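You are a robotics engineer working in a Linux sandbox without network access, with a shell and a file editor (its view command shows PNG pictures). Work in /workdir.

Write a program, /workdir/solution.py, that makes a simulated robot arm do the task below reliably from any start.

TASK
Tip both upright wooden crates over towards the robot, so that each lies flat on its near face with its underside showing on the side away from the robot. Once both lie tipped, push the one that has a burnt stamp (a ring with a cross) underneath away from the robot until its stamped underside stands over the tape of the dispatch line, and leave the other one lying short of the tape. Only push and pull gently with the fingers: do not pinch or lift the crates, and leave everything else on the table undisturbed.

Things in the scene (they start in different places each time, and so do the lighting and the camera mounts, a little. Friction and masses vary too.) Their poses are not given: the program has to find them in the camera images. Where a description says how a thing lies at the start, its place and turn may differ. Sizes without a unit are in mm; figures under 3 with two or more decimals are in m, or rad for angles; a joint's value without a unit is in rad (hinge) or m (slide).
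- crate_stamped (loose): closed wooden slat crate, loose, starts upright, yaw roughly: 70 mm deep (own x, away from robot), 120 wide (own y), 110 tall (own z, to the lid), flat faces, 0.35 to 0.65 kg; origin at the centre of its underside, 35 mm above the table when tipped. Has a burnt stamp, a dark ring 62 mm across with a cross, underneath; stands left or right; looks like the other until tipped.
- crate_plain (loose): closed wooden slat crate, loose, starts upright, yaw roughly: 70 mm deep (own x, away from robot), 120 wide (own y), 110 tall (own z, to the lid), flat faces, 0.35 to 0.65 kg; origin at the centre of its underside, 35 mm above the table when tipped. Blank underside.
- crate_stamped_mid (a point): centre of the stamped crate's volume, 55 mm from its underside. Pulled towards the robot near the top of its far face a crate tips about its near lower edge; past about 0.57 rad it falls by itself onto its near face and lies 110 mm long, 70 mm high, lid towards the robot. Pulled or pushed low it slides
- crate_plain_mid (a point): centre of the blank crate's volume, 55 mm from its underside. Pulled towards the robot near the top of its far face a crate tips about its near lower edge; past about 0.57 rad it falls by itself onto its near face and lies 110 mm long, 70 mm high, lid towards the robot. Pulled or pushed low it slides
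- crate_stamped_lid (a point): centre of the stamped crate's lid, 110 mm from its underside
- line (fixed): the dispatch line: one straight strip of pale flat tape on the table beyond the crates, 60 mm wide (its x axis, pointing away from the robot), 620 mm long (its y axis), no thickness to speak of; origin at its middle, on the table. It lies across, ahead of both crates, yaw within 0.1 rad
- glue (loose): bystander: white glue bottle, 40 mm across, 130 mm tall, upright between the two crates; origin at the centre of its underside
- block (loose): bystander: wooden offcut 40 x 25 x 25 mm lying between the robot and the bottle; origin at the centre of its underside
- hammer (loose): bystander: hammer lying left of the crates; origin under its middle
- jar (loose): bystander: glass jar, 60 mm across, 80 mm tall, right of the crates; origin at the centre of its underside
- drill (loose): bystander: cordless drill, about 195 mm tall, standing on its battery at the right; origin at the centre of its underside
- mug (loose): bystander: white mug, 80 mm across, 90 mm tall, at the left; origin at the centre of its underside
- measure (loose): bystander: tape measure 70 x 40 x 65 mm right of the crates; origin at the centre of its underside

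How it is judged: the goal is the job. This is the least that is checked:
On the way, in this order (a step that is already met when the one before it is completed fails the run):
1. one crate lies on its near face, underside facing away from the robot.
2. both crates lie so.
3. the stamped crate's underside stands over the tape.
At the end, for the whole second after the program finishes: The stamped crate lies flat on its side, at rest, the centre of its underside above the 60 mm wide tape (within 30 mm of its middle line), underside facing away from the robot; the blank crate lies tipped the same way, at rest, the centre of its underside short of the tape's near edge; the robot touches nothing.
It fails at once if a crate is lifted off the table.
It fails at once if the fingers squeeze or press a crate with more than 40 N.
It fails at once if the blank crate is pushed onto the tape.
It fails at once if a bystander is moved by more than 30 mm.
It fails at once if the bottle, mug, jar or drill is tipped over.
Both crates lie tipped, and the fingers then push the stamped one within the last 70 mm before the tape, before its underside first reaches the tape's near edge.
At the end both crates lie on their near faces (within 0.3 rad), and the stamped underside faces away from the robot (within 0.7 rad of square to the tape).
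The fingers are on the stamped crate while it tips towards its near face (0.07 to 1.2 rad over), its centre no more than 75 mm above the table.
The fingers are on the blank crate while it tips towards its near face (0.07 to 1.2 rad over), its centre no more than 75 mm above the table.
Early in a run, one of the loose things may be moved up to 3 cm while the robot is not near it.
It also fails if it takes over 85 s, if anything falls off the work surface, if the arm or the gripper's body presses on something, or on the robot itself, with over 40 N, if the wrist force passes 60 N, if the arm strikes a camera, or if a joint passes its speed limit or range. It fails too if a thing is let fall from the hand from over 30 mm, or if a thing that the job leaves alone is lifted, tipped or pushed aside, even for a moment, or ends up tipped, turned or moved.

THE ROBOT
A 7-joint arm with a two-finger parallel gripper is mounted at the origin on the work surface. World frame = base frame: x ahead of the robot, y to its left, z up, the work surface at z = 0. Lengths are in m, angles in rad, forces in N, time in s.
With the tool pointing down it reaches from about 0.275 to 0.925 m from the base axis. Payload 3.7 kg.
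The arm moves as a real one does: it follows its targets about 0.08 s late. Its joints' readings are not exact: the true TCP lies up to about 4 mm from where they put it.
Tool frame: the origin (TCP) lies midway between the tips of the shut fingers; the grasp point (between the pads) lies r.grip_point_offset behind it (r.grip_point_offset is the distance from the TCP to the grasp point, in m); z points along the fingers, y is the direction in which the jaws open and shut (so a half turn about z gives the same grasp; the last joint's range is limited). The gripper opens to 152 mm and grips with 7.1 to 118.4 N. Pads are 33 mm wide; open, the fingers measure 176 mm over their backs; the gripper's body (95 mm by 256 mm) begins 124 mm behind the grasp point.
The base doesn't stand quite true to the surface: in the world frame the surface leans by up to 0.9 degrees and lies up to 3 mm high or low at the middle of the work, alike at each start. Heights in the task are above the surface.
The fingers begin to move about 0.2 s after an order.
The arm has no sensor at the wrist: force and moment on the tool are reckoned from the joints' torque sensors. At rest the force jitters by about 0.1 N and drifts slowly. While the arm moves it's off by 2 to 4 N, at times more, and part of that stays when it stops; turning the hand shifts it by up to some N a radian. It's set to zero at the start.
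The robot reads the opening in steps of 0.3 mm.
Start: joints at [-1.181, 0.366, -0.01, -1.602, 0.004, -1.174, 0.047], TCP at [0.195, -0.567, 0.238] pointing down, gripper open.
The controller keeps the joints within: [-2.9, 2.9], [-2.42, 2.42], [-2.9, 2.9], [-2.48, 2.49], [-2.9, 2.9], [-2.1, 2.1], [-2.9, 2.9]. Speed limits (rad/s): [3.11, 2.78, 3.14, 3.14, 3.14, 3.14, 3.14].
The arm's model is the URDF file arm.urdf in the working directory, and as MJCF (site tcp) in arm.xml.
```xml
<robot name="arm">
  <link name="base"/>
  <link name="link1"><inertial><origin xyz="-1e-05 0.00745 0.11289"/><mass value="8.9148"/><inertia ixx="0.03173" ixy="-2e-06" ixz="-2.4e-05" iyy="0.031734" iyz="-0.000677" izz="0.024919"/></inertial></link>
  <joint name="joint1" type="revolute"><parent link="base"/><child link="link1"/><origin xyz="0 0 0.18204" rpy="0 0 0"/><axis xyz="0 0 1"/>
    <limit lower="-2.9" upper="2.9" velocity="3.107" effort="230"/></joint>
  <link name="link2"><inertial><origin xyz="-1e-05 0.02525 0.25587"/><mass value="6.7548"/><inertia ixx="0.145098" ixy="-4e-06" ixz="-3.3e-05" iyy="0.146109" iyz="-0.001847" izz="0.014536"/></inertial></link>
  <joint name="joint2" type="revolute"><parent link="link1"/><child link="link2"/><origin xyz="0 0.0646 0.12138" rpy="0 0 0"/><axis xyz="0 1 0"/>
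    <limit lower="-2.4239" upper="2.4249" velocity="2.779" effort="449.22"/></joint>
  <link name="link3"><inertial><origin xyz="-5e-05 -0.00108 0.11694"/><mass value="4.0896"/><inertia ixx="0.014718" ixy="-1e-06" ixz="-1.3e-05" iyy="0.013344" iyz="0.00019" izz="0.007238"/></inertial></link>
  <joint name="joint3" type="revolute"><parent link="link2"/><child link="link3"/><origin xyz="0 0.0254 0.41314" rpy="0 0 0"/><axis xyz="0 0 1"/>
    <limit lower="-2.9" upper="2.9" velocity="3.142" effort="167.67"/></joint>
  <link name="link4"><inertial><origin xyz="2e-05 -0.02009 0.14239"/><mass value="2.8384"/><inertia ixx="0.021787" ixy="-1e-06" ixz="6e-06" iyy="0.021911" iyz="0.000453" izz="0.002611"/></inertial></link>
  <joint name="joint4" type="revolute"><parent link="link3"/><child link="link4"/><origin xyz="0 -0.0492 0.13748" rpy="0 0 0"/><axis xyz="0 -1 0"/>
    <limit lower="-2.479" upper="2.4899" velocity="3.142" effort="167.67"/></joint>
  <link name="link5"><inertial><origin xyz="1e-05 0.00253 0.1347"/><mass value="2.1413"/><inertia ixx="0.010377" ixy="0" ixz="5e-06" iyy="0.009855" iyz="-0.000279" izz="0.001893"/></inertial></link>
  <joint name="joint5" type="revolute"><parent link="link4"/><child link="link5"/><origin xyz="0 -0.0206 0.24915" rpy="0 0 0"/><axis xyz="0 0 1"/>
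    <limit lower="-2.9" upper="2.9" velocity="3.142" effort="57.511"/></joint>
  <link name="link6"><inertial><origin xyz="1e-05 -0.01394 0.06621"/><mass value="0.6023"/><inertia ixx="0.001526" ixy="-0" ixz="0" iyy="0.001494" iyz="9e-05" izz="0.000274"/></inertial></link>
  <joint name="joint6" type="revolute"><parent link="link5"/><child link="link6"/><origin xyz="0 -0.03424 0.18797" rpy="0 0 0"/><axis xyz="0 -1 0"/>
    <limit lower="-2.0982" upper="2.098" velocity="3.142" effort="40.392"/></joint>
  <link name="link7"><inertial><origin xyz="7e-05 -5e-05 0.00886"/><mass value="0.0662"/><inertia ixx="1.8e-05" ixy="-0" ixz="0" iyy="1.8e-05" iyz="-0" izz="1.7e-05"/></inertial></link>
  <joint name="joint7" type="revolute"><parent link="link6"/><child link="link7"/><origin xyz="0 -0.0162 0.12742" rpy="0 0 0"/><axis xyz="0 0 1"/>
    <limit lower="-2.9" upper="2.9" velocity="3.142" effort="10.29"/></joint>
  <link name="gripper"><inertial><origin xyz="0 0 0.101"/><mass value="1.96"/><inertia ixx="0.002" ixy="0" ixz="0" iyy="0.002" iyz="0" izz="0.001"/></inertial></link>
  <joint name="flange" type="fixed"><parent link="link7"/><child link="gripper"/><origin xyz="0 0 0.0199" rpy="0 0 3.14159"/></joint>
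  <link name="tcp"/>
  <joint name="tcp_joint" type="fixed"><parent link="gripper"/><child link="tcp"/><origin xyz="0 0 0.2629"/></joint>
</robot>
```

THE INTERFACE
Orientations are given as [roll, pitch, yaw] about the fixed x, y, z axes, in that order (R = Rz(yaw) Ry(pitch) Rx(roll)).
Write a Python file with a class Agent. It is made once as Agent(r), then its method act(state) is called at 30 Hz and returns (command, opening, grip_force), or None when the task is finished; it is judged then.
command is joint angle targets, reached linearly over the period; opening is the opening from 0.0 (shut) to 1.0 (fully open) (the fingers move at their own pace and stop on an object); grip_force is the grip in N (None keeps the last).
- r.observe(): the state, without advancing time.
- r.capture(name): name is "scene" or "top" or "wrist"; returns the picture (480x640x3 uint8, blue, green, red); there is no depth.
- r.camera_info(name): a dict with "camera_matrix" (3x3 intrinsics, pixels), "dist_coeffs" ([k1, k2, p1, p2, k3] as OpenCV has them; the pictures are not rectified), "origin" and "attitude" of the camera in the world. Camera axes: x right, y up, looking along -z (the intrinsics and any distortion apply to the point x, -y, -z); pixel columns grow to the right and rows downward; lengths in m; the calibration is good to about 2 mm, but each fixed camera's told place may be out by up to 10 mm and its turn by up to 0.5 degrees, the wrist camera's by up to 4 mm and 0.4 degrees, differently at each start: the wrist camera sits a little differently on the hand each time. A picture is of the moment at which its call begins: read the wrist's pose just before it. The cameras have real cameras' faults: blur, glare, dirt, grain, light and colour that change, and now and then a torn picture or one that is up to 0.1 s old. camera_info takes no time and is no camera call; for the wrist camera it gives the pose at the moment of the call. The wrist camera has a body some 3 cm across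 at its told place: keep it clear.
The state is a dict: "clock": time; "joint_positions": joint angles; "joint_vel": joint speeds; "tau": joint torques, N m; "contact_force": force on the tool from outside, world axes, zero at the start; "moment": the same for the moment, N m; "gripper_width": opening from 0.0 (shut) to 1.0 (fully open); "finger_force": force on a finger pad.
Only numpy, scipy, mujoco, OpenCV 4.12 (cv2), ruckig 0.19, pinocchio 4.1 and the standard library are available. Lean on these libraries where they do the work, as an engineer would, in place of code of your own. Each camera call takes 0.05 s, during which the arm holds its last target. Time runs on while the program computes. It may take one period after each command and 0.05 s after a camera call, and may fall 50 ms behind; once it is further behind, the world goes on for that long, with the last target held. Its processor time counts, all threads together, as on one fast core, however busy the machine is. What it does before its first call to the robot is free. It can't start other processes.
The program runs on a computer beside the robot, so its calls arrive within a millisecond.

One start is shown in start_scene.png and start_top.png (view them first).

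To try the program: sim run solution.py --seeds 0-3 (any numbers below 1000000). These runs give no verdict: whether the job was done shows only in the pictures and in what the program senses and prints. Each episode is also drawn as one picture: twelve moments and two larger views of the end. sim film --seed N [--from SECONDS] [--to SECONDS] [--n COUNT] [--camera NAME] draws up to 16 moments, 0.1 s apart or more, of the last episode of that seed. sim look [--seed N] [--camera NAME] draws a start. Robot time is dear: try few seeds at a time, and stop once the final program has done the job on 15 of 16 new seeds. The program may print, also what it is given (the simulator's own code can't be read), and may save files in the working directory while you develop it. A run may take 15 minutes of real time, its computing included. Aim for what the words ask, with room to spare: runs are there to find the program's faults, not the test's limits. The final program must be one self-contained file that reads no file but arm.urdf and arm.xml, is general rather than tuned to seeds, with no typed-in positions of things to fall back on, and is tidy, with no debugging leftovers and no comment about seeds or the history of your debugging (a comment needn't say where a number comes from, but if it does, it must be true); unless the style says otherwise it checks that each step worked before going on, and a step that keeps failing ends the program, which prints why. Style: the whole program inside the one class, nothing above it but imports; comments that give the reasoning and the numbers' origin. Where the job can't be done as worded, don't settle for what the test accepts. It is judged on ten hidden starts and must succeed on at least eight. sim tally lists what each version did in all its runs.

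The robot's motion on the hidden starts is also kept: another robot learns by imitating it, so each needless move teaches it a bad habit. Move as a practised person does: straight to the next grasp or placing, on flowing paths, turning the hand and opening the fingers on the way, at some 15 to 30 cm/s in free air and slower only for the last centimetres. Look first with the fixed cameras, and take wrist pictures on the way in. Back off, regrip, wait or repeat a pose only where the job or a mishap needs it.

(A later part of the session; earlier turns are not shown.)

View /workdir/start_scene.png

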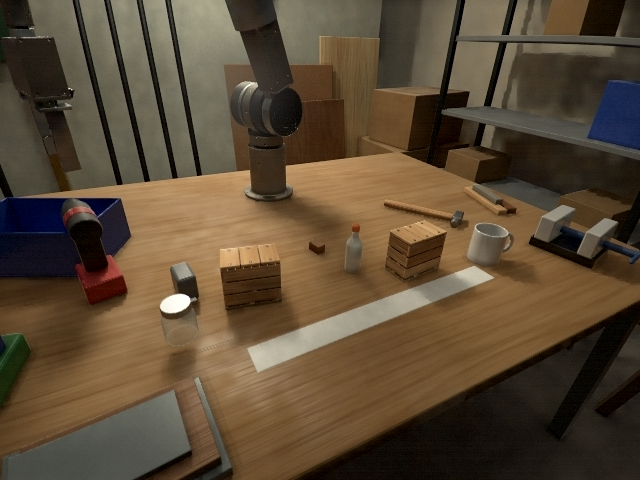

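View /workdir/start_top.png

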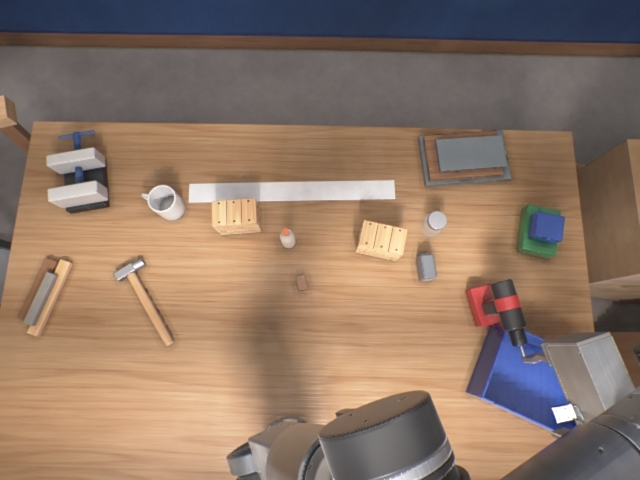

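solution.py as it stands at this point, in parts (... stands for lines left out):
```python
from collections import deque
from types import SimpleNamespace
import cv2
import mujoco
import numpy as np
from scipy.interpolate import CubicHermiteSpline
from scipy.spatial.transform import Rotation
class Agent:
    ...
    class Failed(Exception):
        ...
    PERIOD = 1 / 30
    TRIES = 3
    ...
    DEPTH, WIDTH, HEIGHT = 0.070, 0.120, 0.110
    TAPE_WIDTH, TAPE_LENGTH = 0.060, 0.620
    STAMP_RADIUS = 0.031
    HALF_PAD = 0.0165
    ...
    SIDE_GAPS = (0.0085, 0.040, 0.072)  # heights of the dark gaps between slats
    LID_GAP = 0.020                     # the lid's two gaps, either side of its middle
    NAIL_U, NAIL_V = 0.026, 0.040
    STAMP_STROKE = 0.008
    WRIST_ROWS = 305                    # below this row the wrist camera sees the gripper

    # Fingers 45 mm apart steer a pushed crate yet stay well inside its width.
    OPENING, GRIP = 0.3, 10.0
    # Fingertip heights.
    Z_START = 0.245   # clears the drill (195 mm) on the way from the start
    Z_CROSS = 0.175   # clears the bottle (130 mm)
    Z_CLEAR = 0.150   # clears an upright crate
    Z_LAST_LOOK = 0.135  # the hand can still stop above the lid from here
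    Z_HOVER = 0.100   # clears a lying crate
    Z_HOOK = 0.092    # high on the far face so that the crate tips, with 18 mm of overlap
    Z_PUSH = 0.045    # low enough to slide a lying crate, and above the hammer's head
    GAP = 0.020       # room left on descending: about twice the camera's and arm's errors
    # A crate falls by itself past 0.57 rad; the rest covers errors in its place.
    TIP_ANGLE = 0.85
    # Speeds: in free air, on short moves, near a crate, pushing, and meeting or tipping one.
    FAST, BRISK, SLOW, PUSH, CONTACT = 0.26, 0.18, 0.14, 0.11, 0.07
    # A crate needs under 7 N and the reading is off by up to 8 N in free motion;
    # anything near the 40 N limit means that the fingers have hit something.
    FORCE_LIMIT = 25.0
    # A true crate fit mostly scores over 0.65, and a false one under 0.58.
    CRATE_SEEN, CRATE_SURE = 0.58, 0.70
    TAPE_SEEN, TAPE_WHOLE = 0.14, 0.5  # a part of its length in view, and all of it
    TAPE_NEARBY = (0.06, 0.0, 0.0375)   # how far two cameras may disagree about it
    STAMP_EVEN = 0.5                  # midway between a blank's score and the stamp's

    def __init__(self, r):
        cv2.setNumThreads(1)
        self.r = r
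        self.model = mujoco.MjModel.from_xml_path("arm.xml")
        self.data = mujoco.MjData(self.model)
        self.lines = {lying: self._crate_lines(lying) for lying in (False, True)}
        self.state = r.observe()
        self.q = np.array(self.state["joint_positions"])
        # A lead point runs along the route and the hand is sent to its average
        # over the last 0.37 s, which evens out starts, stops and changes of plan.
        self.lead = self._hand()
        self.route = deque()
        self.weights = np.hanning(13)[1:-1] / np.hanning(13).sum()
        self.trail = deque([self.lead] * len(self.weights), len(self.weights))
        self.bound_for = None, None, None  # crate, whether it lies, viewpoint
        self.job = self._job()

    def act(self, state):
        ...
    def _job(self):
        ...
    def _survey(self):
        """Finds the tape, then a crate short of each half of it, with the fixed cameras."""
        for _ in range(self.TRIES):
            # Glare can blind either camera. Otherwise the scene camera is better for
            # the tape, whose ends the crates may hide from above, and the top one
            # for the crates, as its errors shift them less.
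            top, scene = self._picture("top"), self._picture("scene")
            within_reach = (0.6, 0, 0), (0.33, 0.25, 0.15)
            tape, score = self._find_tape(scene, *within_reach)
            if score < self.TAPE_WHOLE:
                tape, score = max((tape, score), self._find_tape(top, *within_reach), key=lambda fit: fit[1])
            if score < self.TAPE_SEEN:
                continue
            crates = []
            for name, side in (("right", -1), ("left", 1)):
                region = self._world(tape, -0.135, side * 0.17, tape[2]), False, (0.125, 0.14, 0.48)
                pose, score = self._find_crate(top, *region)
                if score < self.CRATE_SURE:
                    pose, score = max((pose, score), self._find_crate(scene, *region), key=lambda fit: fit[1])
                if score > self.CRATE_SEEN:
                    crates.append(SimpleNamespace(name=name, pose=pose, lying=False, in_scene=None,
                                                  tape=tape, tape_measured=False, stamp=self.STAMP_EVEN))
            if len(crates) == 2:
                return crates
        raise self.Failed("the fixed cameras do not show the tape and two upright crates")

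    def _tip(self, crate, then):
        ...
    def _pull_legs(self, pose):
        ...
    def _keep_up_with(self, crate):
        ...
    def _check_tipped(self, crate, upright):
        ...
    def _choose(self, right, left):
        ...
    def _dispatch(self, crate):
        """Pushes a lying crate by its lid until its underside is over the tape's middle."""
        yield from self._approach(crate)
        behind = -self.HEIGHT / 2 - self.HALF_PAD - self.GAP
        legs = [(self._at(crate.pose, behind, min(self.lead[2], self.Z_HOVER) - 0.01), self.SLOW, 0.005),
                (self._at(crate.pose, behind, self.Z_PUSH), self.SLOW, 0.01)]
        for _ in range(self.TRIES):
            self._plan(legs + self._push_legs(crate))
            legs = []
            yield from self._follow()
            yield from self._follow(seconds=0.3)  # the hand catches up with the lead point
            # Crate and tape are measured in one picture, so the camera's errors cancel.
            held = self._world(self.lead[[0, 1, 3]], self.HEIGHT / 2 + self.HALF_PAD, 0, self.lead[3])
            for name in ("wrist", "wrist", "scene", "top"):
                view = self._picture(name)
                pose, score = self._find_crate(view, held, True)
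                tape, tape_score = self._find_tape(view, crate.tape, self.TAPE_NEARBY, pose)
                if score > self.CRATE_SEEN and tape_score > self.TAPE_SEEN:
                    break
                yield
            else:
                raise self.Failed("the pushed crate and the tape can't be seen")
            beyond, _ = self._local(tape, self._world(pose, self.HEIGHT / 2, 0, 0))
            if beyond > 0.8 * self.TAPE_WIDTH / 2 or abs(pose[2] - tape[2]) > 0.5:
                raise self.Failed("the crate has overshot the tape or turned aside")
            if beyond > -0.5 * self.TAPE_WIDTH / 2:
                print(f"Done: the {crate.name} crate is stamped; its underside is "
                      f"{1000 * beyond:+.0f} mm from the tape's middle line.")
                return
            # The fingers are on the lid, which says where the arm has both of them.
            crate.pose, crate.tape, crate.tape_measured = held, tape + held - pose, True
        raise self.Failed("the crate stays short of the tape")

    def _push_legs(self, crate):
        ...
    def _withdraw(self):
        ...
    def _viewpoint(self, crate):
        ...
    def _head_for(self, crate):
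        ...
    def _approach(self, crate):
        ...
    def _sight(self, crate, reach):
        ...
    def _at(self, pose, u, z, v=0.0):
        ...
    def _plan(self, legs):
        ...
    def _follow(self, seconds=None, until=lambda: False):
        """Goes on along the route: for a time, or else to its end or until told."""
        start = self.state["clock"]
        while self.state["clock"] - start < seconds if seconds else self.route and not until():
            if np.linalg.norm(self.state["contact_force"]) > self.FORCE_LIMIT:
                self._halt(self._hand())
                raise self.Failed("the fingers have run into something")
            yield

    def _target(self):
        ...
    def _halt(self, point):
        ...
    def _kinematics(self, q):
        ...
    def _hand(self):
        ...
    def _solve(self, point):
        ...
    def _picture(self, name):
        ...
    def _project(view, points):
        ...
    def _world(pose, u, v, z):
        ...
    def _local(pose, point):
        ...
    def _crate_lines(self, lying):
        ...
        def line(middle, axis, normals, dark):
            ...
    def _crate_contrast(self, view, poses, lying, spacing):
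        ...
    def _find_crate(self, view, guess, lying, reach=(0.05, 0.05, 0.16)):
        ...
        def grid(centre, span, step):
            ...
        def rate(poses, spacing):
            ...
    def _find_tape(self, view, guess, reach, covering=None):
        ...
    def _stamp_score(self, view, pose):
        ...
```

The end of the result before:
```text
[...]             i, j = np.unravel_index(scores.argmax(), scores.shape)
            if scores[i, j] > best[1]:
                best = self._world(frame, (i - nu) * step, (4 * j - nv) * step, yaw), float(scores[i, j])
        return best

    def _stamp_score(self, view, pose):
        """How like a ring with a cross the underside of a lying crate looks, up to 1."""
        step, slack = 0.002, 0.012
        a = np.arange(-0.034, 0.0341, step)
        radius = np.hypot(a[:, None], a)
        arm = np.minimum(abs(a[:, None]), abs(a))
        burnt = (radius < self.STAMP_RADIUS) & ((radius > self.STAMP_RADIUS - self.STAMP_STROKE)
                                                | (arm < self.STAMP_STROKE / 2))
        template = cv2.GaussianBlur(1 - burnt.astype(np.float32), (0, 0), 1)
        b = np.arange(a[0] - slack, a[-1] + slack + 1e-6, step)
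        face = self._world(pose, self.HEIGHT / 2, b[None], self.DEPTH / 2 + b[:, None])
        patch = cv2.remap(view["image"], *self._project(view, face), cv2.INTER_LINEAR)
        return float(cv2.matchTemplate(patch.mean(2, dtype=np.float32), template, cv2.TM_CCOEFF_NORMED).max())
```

```bash
cd /workdir; python3 - <<'E'
s=open('solution.py').read()
a=s.index("    # Fingertip heights.");b=s.index("    def __init__")
s=s[:a]+'''    # Fingertip heights.
    Z_START = 0.245      # clears the drill (195 mm) on the way from the start
    Z_CROSS = 0.175      # clears the bottle (130 mm)
    Z_CLEAR = 0.150      # clears an upright crate
    Z_LAST_LOOK = 0.135  # the hand can still stop above the lid from here
    Z_HOVER = 0.100      # clears a lying crate
    Z_HOOK = 0.092       # high on the far face so that the crate tips, with 18 mm of overlap
    Z_PUSH = 0.045       # low enough to slide a lying crate, yet above low things behind it
    # Room left beside a crate on descending: about twice the wrist camera's and arm's errors.
    GAP = 0.020
    # A crate falls by itself past 0.57 rad; the rest covers errors in its place.
    TIP_ANGLE = 0.85
    # Speeds: in free air, on short moves, near a crate, pushing, and meeting or tipping one.
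    FAST, BRISK, SLOW, PUSH, CONTACT = 0.26, 0.18, 0.14, 0.11, 0.07
    # A crate needs about 7 N at most and the reading can be 10 N off in free motion,
    # so a force this large means that the fingers have hit something.
    FORCE_LIMIT = 28.0

    # True crate fits mostly score over 0.65, and false ones mostly under 0.55.
    CRATE_SEEN, CRATE_SURE = 0.58, 0.70
    TAPE_SEEN, TAPE_WHOLE = 0.14, 0.5  # scores with a part of its length in view, and all of it
    TAPE_NEARBY = (0.06, 0.0, 0.0375)  # how far two cameras may disagree about it (u, v, yaw)
    STAMP_EVEN = 0.5                   # midway between a blank's score and the stamp's

'''+s[b:]
s=s.replace('''(0.33, 0.25, 0.15)
''','''(0.33, 0.25, 0.15)  # anywhere across the arm's range
''')
s=s.replace('''            for name in ("wrist", "wrist", "scene", "top"):
                view = self._picture(name)
                pose, score = self._find_crate(view, held, True)
''','''            for name, error in (("wrist", 0.015), ("wrist", 0.015), ("scene", 0.05), ("top", 0.05)):
                view = self._picture(name)
                pose, score = self._find_crate(view, held, True, (error, 0.05, 0.16))
''')
s=s.replace('''        while self.state["clock"] - start < seconds if seconds else self.route and not until():''','''        while (self.state["clock"] < start + seconds) if seconds else (self.route and not until()):''')
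s=s.replace('''                region = self._world(tape''','''                # From the tape back by a quarter of a metre, and along one half of it.
                region = self._world(tape''')
open('solution.py','w').write(s)
E
sim run solution.py --seeds 1000-1005; sim tally | tail -2
```

```text
seed 1000: ran (17.52 s, 0.47 s of it while the program computed)
  peaks (forces smoothed over 0.04 s; joint_speed as a share of its limit): {'wrist_N': 4.34, 'joint_speed': 0.23}
  printed:
    Done: the right crate is stamped; its underside is +3 mm from the tape's middle line.
seed 1001: ran (18.27 s, 0.45 s of it while the program computed)
  peaks (forces smoothed over 0.04 s; joint_speed as a share of its limit): {'wrist_N': 4.0, 'joint_speed': 0.18}
  printed:
    Done: the right crate is stamped; its underside is -5 mm from the tape's middle line.
seed 1002: ran (17.81 s, 0.56 s of it while the program computed)
  peaks (forces smoothed over 0.04 s; joint_speed as a share of its limit): {'wrist_N': 4.34, 'joint_speed': 0.21}
  printed:
    Done: the left crate is stamped; its underside is -1 mm from the tape's middle line.
seed 1003: ran (18.13 s, 0.68 s of it while the program computed)
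  peaks (forces smoothed over 0.04 s; joint_speed as a share of its limit): {'wrist_N': 4.3, 'joint_speed': 0.19}
  printed:
    Done: the right crate is stamped; its underside is -5 mm from the tape's middle line.
seed 1004: ran (16.52 s, 0.3 s of it while the program computed)
  peaks (forces smoothed over 0.04 s; joint_speed as a share of its limit): {'wrist_N': 7.22, 'joint_speed': 0.15}
  printed:
    Done: the left crate is stamped; its underside is -3 mm from the tape's middle line.
seed 1005: ran (16.79 s, 0.33 s of it while the program computed)
  peaks (forces smoothed over 0.04 s; joint_speed as a share of its limit): {'wrist_N': 4.37, 'joint_speed': 0.16}
  printed:
    Done: the left crate is stamped; its underside is +1 mm from the tape's middle line.
seed 1000 drawn, picture: /workdir/pics/film_23_1000.png
seed 1001 drawn, picture: /workdir/pics/film_23_1001.png
seed 1002 drawn, picture: /workdir/pics/film_23_1002.png
seed 1003 drawn, picture: /workdir/pics/film_23_1003.png
seed 1004 drawn, picture: /workdir/pics/film_23_1004.png
seed 1005 drawn, picture: /workdir/pics/film_23_1005.png
6 run
version 4, trial.py: 8 runs, on seeds 0-2,11,116,157,178; peak wrist force 7 N, highest fall 3 mm, largest shift of a thing to be left alone 0 mm
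version 5, solution.py as it stands: 6 runs, on seeds 1000-1005; peak wrist force 7 N, highest fall 3 mm, largest shift of a thing to be left alone 0 mm
```

```bash
cd /workdir; cat > d/ends.py <<'E'
import cv2,numpy as np,glob,sys
L=[]
for s in range(int(sys.argv[1]),int(sys.argv[2])+1):
    I=cv2.imread(glob.glob(f'pics/film_*_{s}.png')[-1])
    a=cv2.resize(I[450+70:450+200,900+50:1200-20],(530,300),interpolation=cv2.INTER_CUBIC);L.append(np.hstack([a,cv2.resize(I[675:975,:600],(440,220))[np.r_[0:220,[219]*80]]]))
cv2.imwrite('d/m.png',np.vstack([np.hstack(L[k:k+2]) for k in range(0,len(L),2)]))
E
python3 d/ends.py 1000 1005; sim film --seed 1004 --from 3.6 --to 6.6 --n 16 --camera scene
```

View /workdir/d/m.png

View /workdir/pics/part_1004_0.png

```text
picture: /workdir/pics/part_1_1004.png
```

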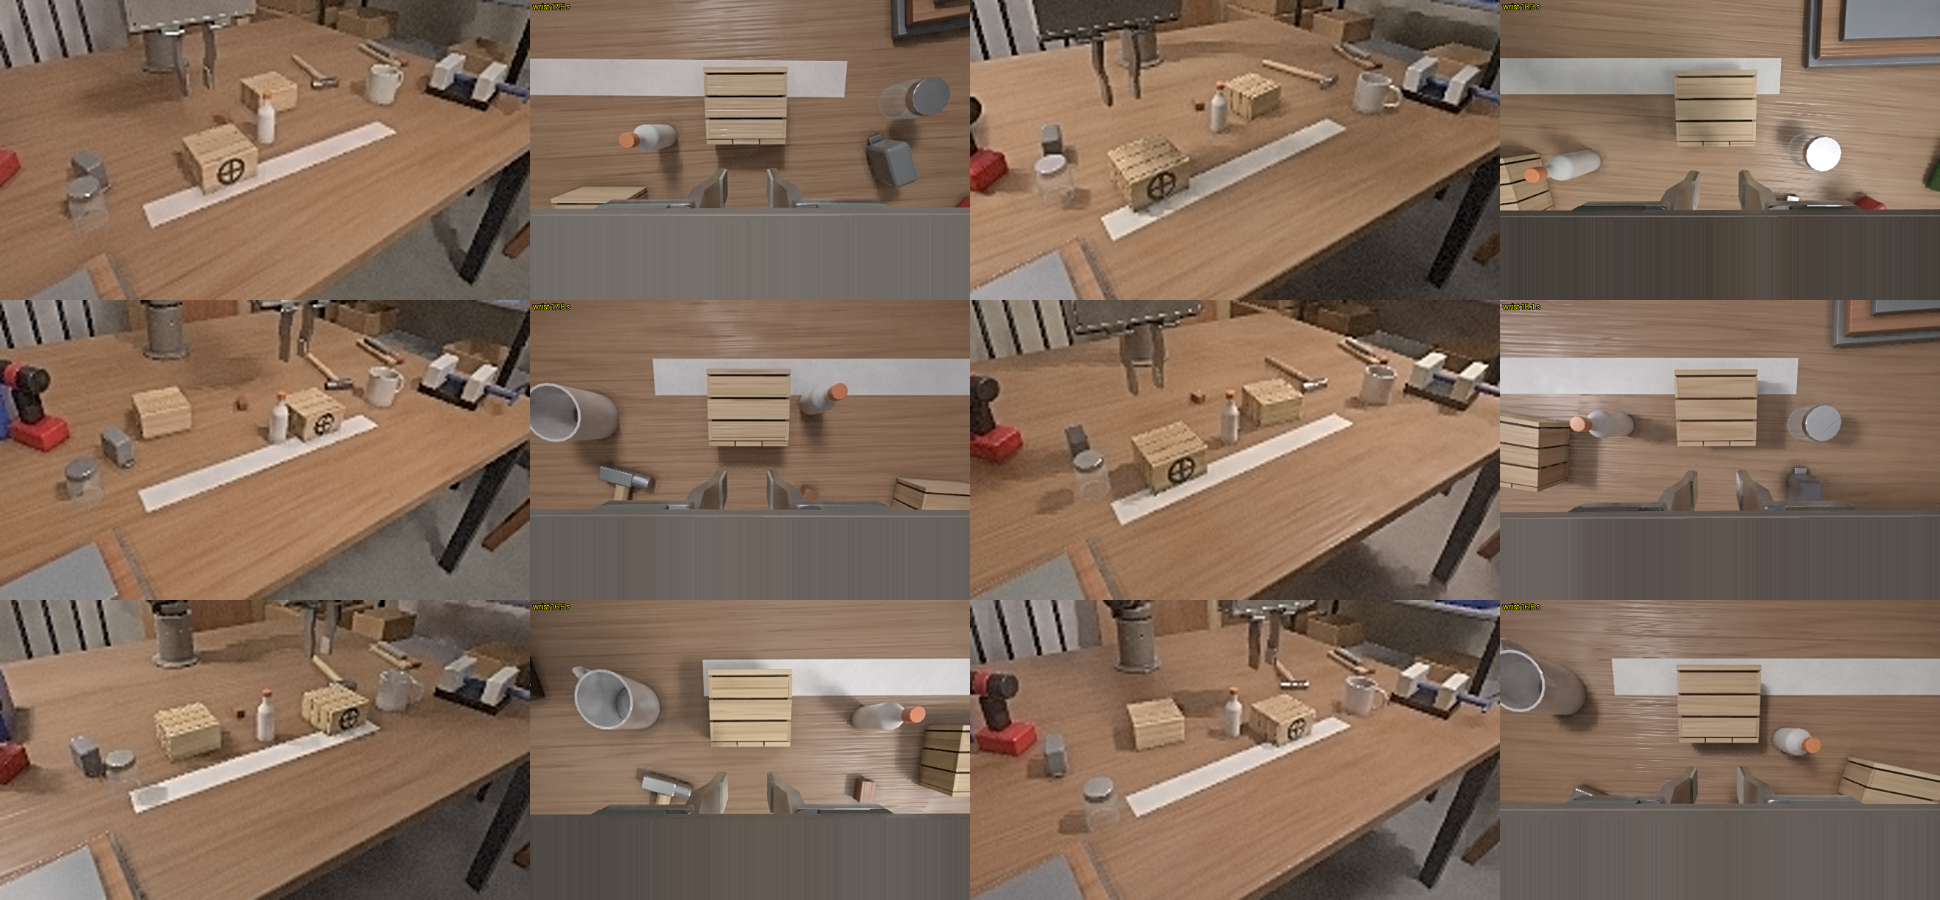

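```text
The path /workdir/pics/part_1004_0.png does not exist. Please provide a valid path.
```

View /workdir/pics/part_1_1004.png

```bash
cd /workdir; sim run solution.py --seeds 1006-1010 | grep -v "drawn\|printed"; sim tally | tail -1
```

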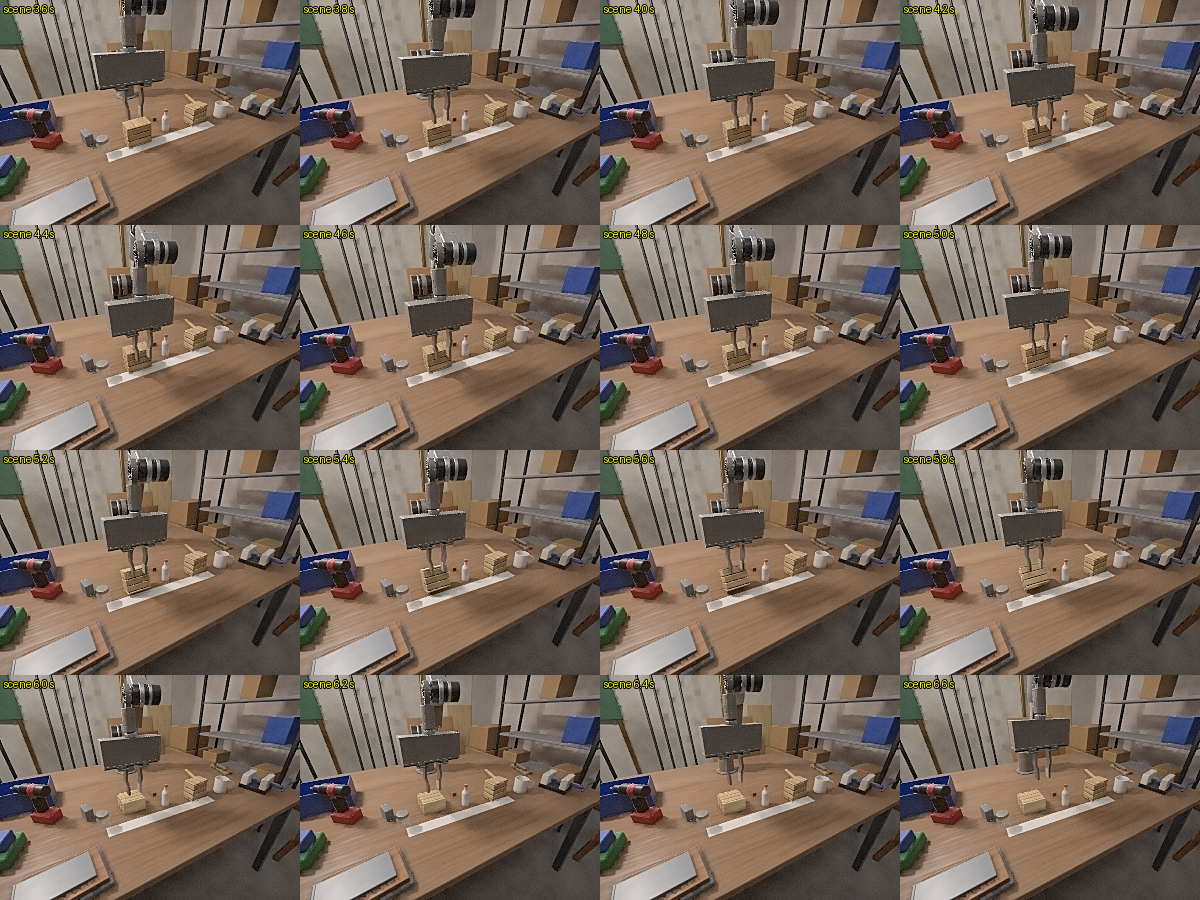

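```text
seed 1006: ran (16.67 s, 0.42 s of it while the program computed)
  peaks (forces smoothed over 0.04 s; joint_speed as a share of its limit): {'wrist_N': 5.47, 'joint_speed': 0.18}
    Done: the right crate is stamped; its underside is +2 mm from the tape's middle line.
seed 1007: ran (17.55 s, 0.43 s of it while the program computed)
  peaks (forces smoothed over 0.04 s; joint_speed as a share of its limit): {'wrist_N': 5.44, 'joint_speed': 0.16}
    Done: the left crate is stamped; its underside is +2 mm from the tape's middle line.
seed 1008: ran (16.14 s, 0.42 s of it while the program computed)
  peaks (forces smoothed over 0.04 s; joint_speed as a share of its limit): {'wrist_N': 4.91, 'joint_speed': 0.19}
    Done: the left crate is stamped; its underside is -3 mm from the tape's middle line.
seed 1009: ran (16.76 s, 0.34 s of it while the program computed)
  peaks (forces smoothed over 0.04 s; joint_speed as a share of its limit): {'wrist_N': 4.37, 'joint_speed': 0.16}
    Done: the left crate is stamped; its underside is -5 mm from the tape's middle line.
seed 1010: ran (16.12 s, 0.31 s of it while the program computed)
  peaks (forces smoothed over 0.04 s; joint_speed as a share of its limit): {'wrist_N': 4.14, 'joint_speed': 0.15}
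    Done: the left crate is stamped; its underside is +3 mm from the tape's middle line.
5 run
version 5, solution.py as it stands: 11 runs, on seeds 1000-1010; peak wrist force 7 N, highest fall 3 mm, largest shift of a thing to be left alone 0 mm
```

```bash
cd /workdir; sim run solution.py --seeds 1011-1015 | grep -v "drawn\|printed"; sim tally; python3 d/ends.py 1006 1015
```

View /workdir/d/m.png

```text
seed 1011: ran (16.88 s, 0.3 s of it while the program computed)
  peaks (forces smoothed over 0.04 s; joint_speed as a share of its limit): {'wrist_N': 4.42, 'joint_speed': 0.17}
    Done: the left crate is stamped; its underside is -1 mm from the tape's middle line.
seed 1012: ran (17.27 s, 0.36 s of it while the program computed)
  peaks (forces smoothed over 0.04 s; joint_speed as a share of its limit): {'wrist_N': 4.39, 'joint_speed': 0.16}
    Done: the left crate is stamped; its underside is -2 mm from the tape's middle line.
seed 1013: ran (18.0 s, 0.35 s of it while the program computed)
  peaks (forces smoothed over 0.04 s; joint_speed as a share of its limit): {'wrist_N': 4.47, 'joint_speed': 0.23}
    Done: the right crate is stamped; its underside is -1 mm from the tape's middle line.
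seed 1014: ran (18.39 s, 0.34 s of it while the program computed)
  peaks (forces smoothed over 0.04 s; joint_speed as a share of its limit): {'wrist_N': 4.08, 'joint_speed': 0.19}
    Done: the right crate is stamped; its underside is -1 mm from the tape's middle line.
seed 1015: ran (17.15 s, 0.33 s of it while the program computed)
  peaks (forces smoothed over 0.04 s; joint_speed as a share of its limit): {'wrist_N': 4.35, 'joint_speed': 0.24}
    Done: the right crate is stamped; its underside is -1 mm from the tape's middle line.
5 run
version 1, probe.py: 2 runs, on seeds 0-1; peak wrist force 0 N, highest fall 0 mm, largest shift of a thing to be left alone 0 mm
version 2, explore.py: 1 runs, on seeds 0; peak wrist force 3 N, highest fall 2 mm, largest shift of a thing to be left alone 0 mm
version 3, probe.py: 6 runs, on seeds 9-13,18; peak wrist force 0 N, highest fall 0 mm, largest shift of a thing to be left alone 0 mm
version 4, trial.py: 8 runs, on seeds 0-2,11,116,157,178; peak wrist force 7 N, highest fall 3 mm, largest shift of a thing to be left alone 0 mm
version 5, solution.py as it stands: 16 runs, on seeds 1000-1015; peak wrist force 7 N, highest fall 3 mm, largest shift of a thing to be left alone 0 mm
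```

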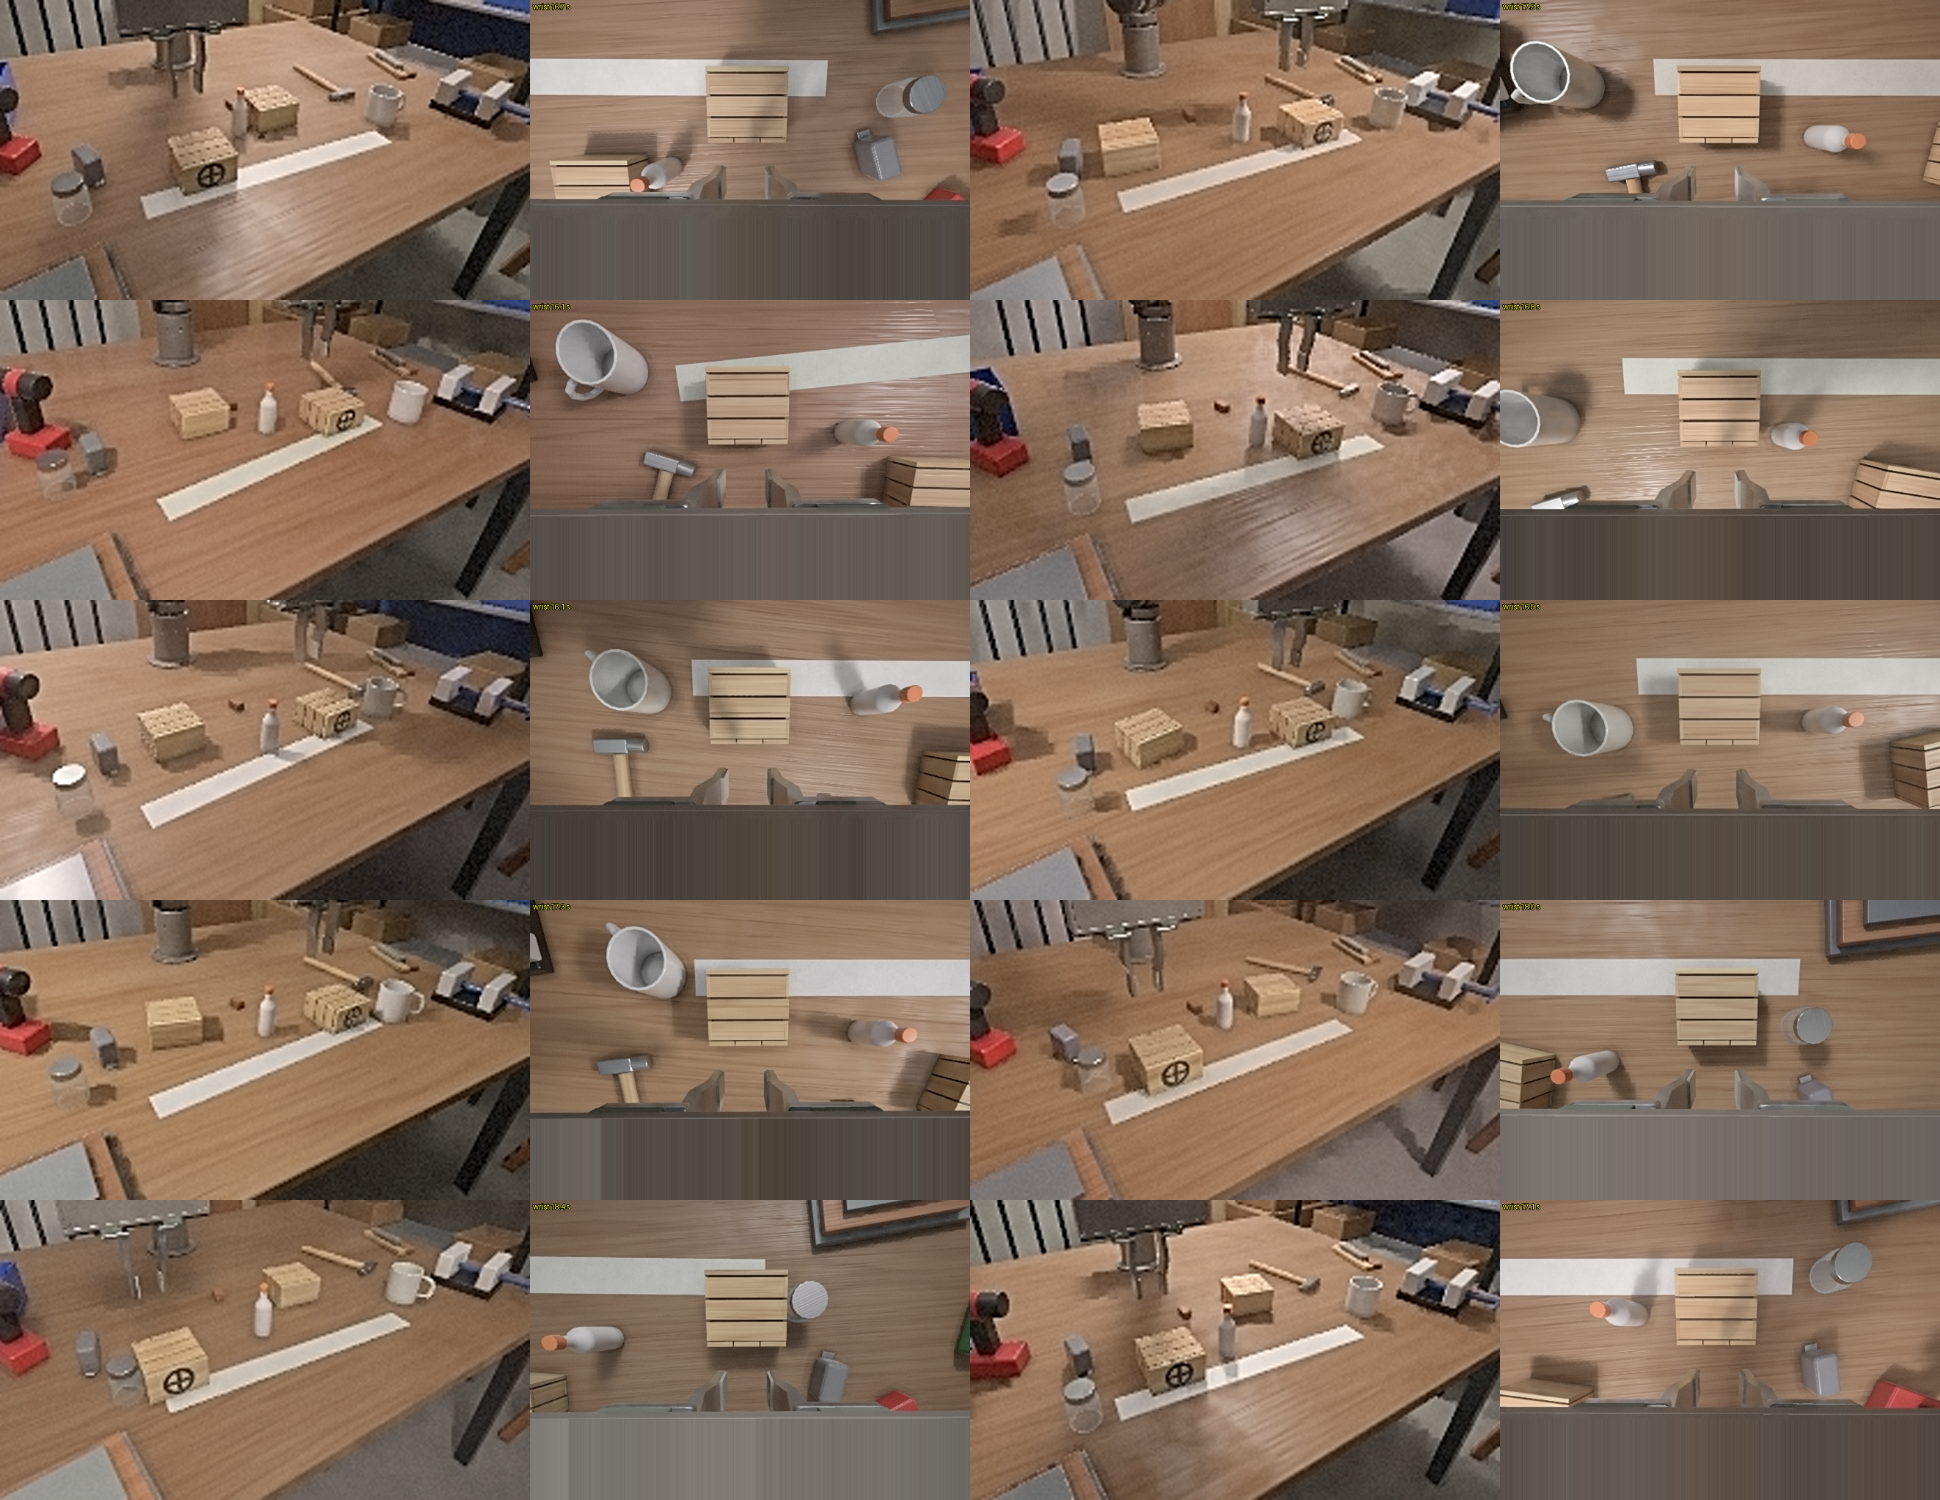

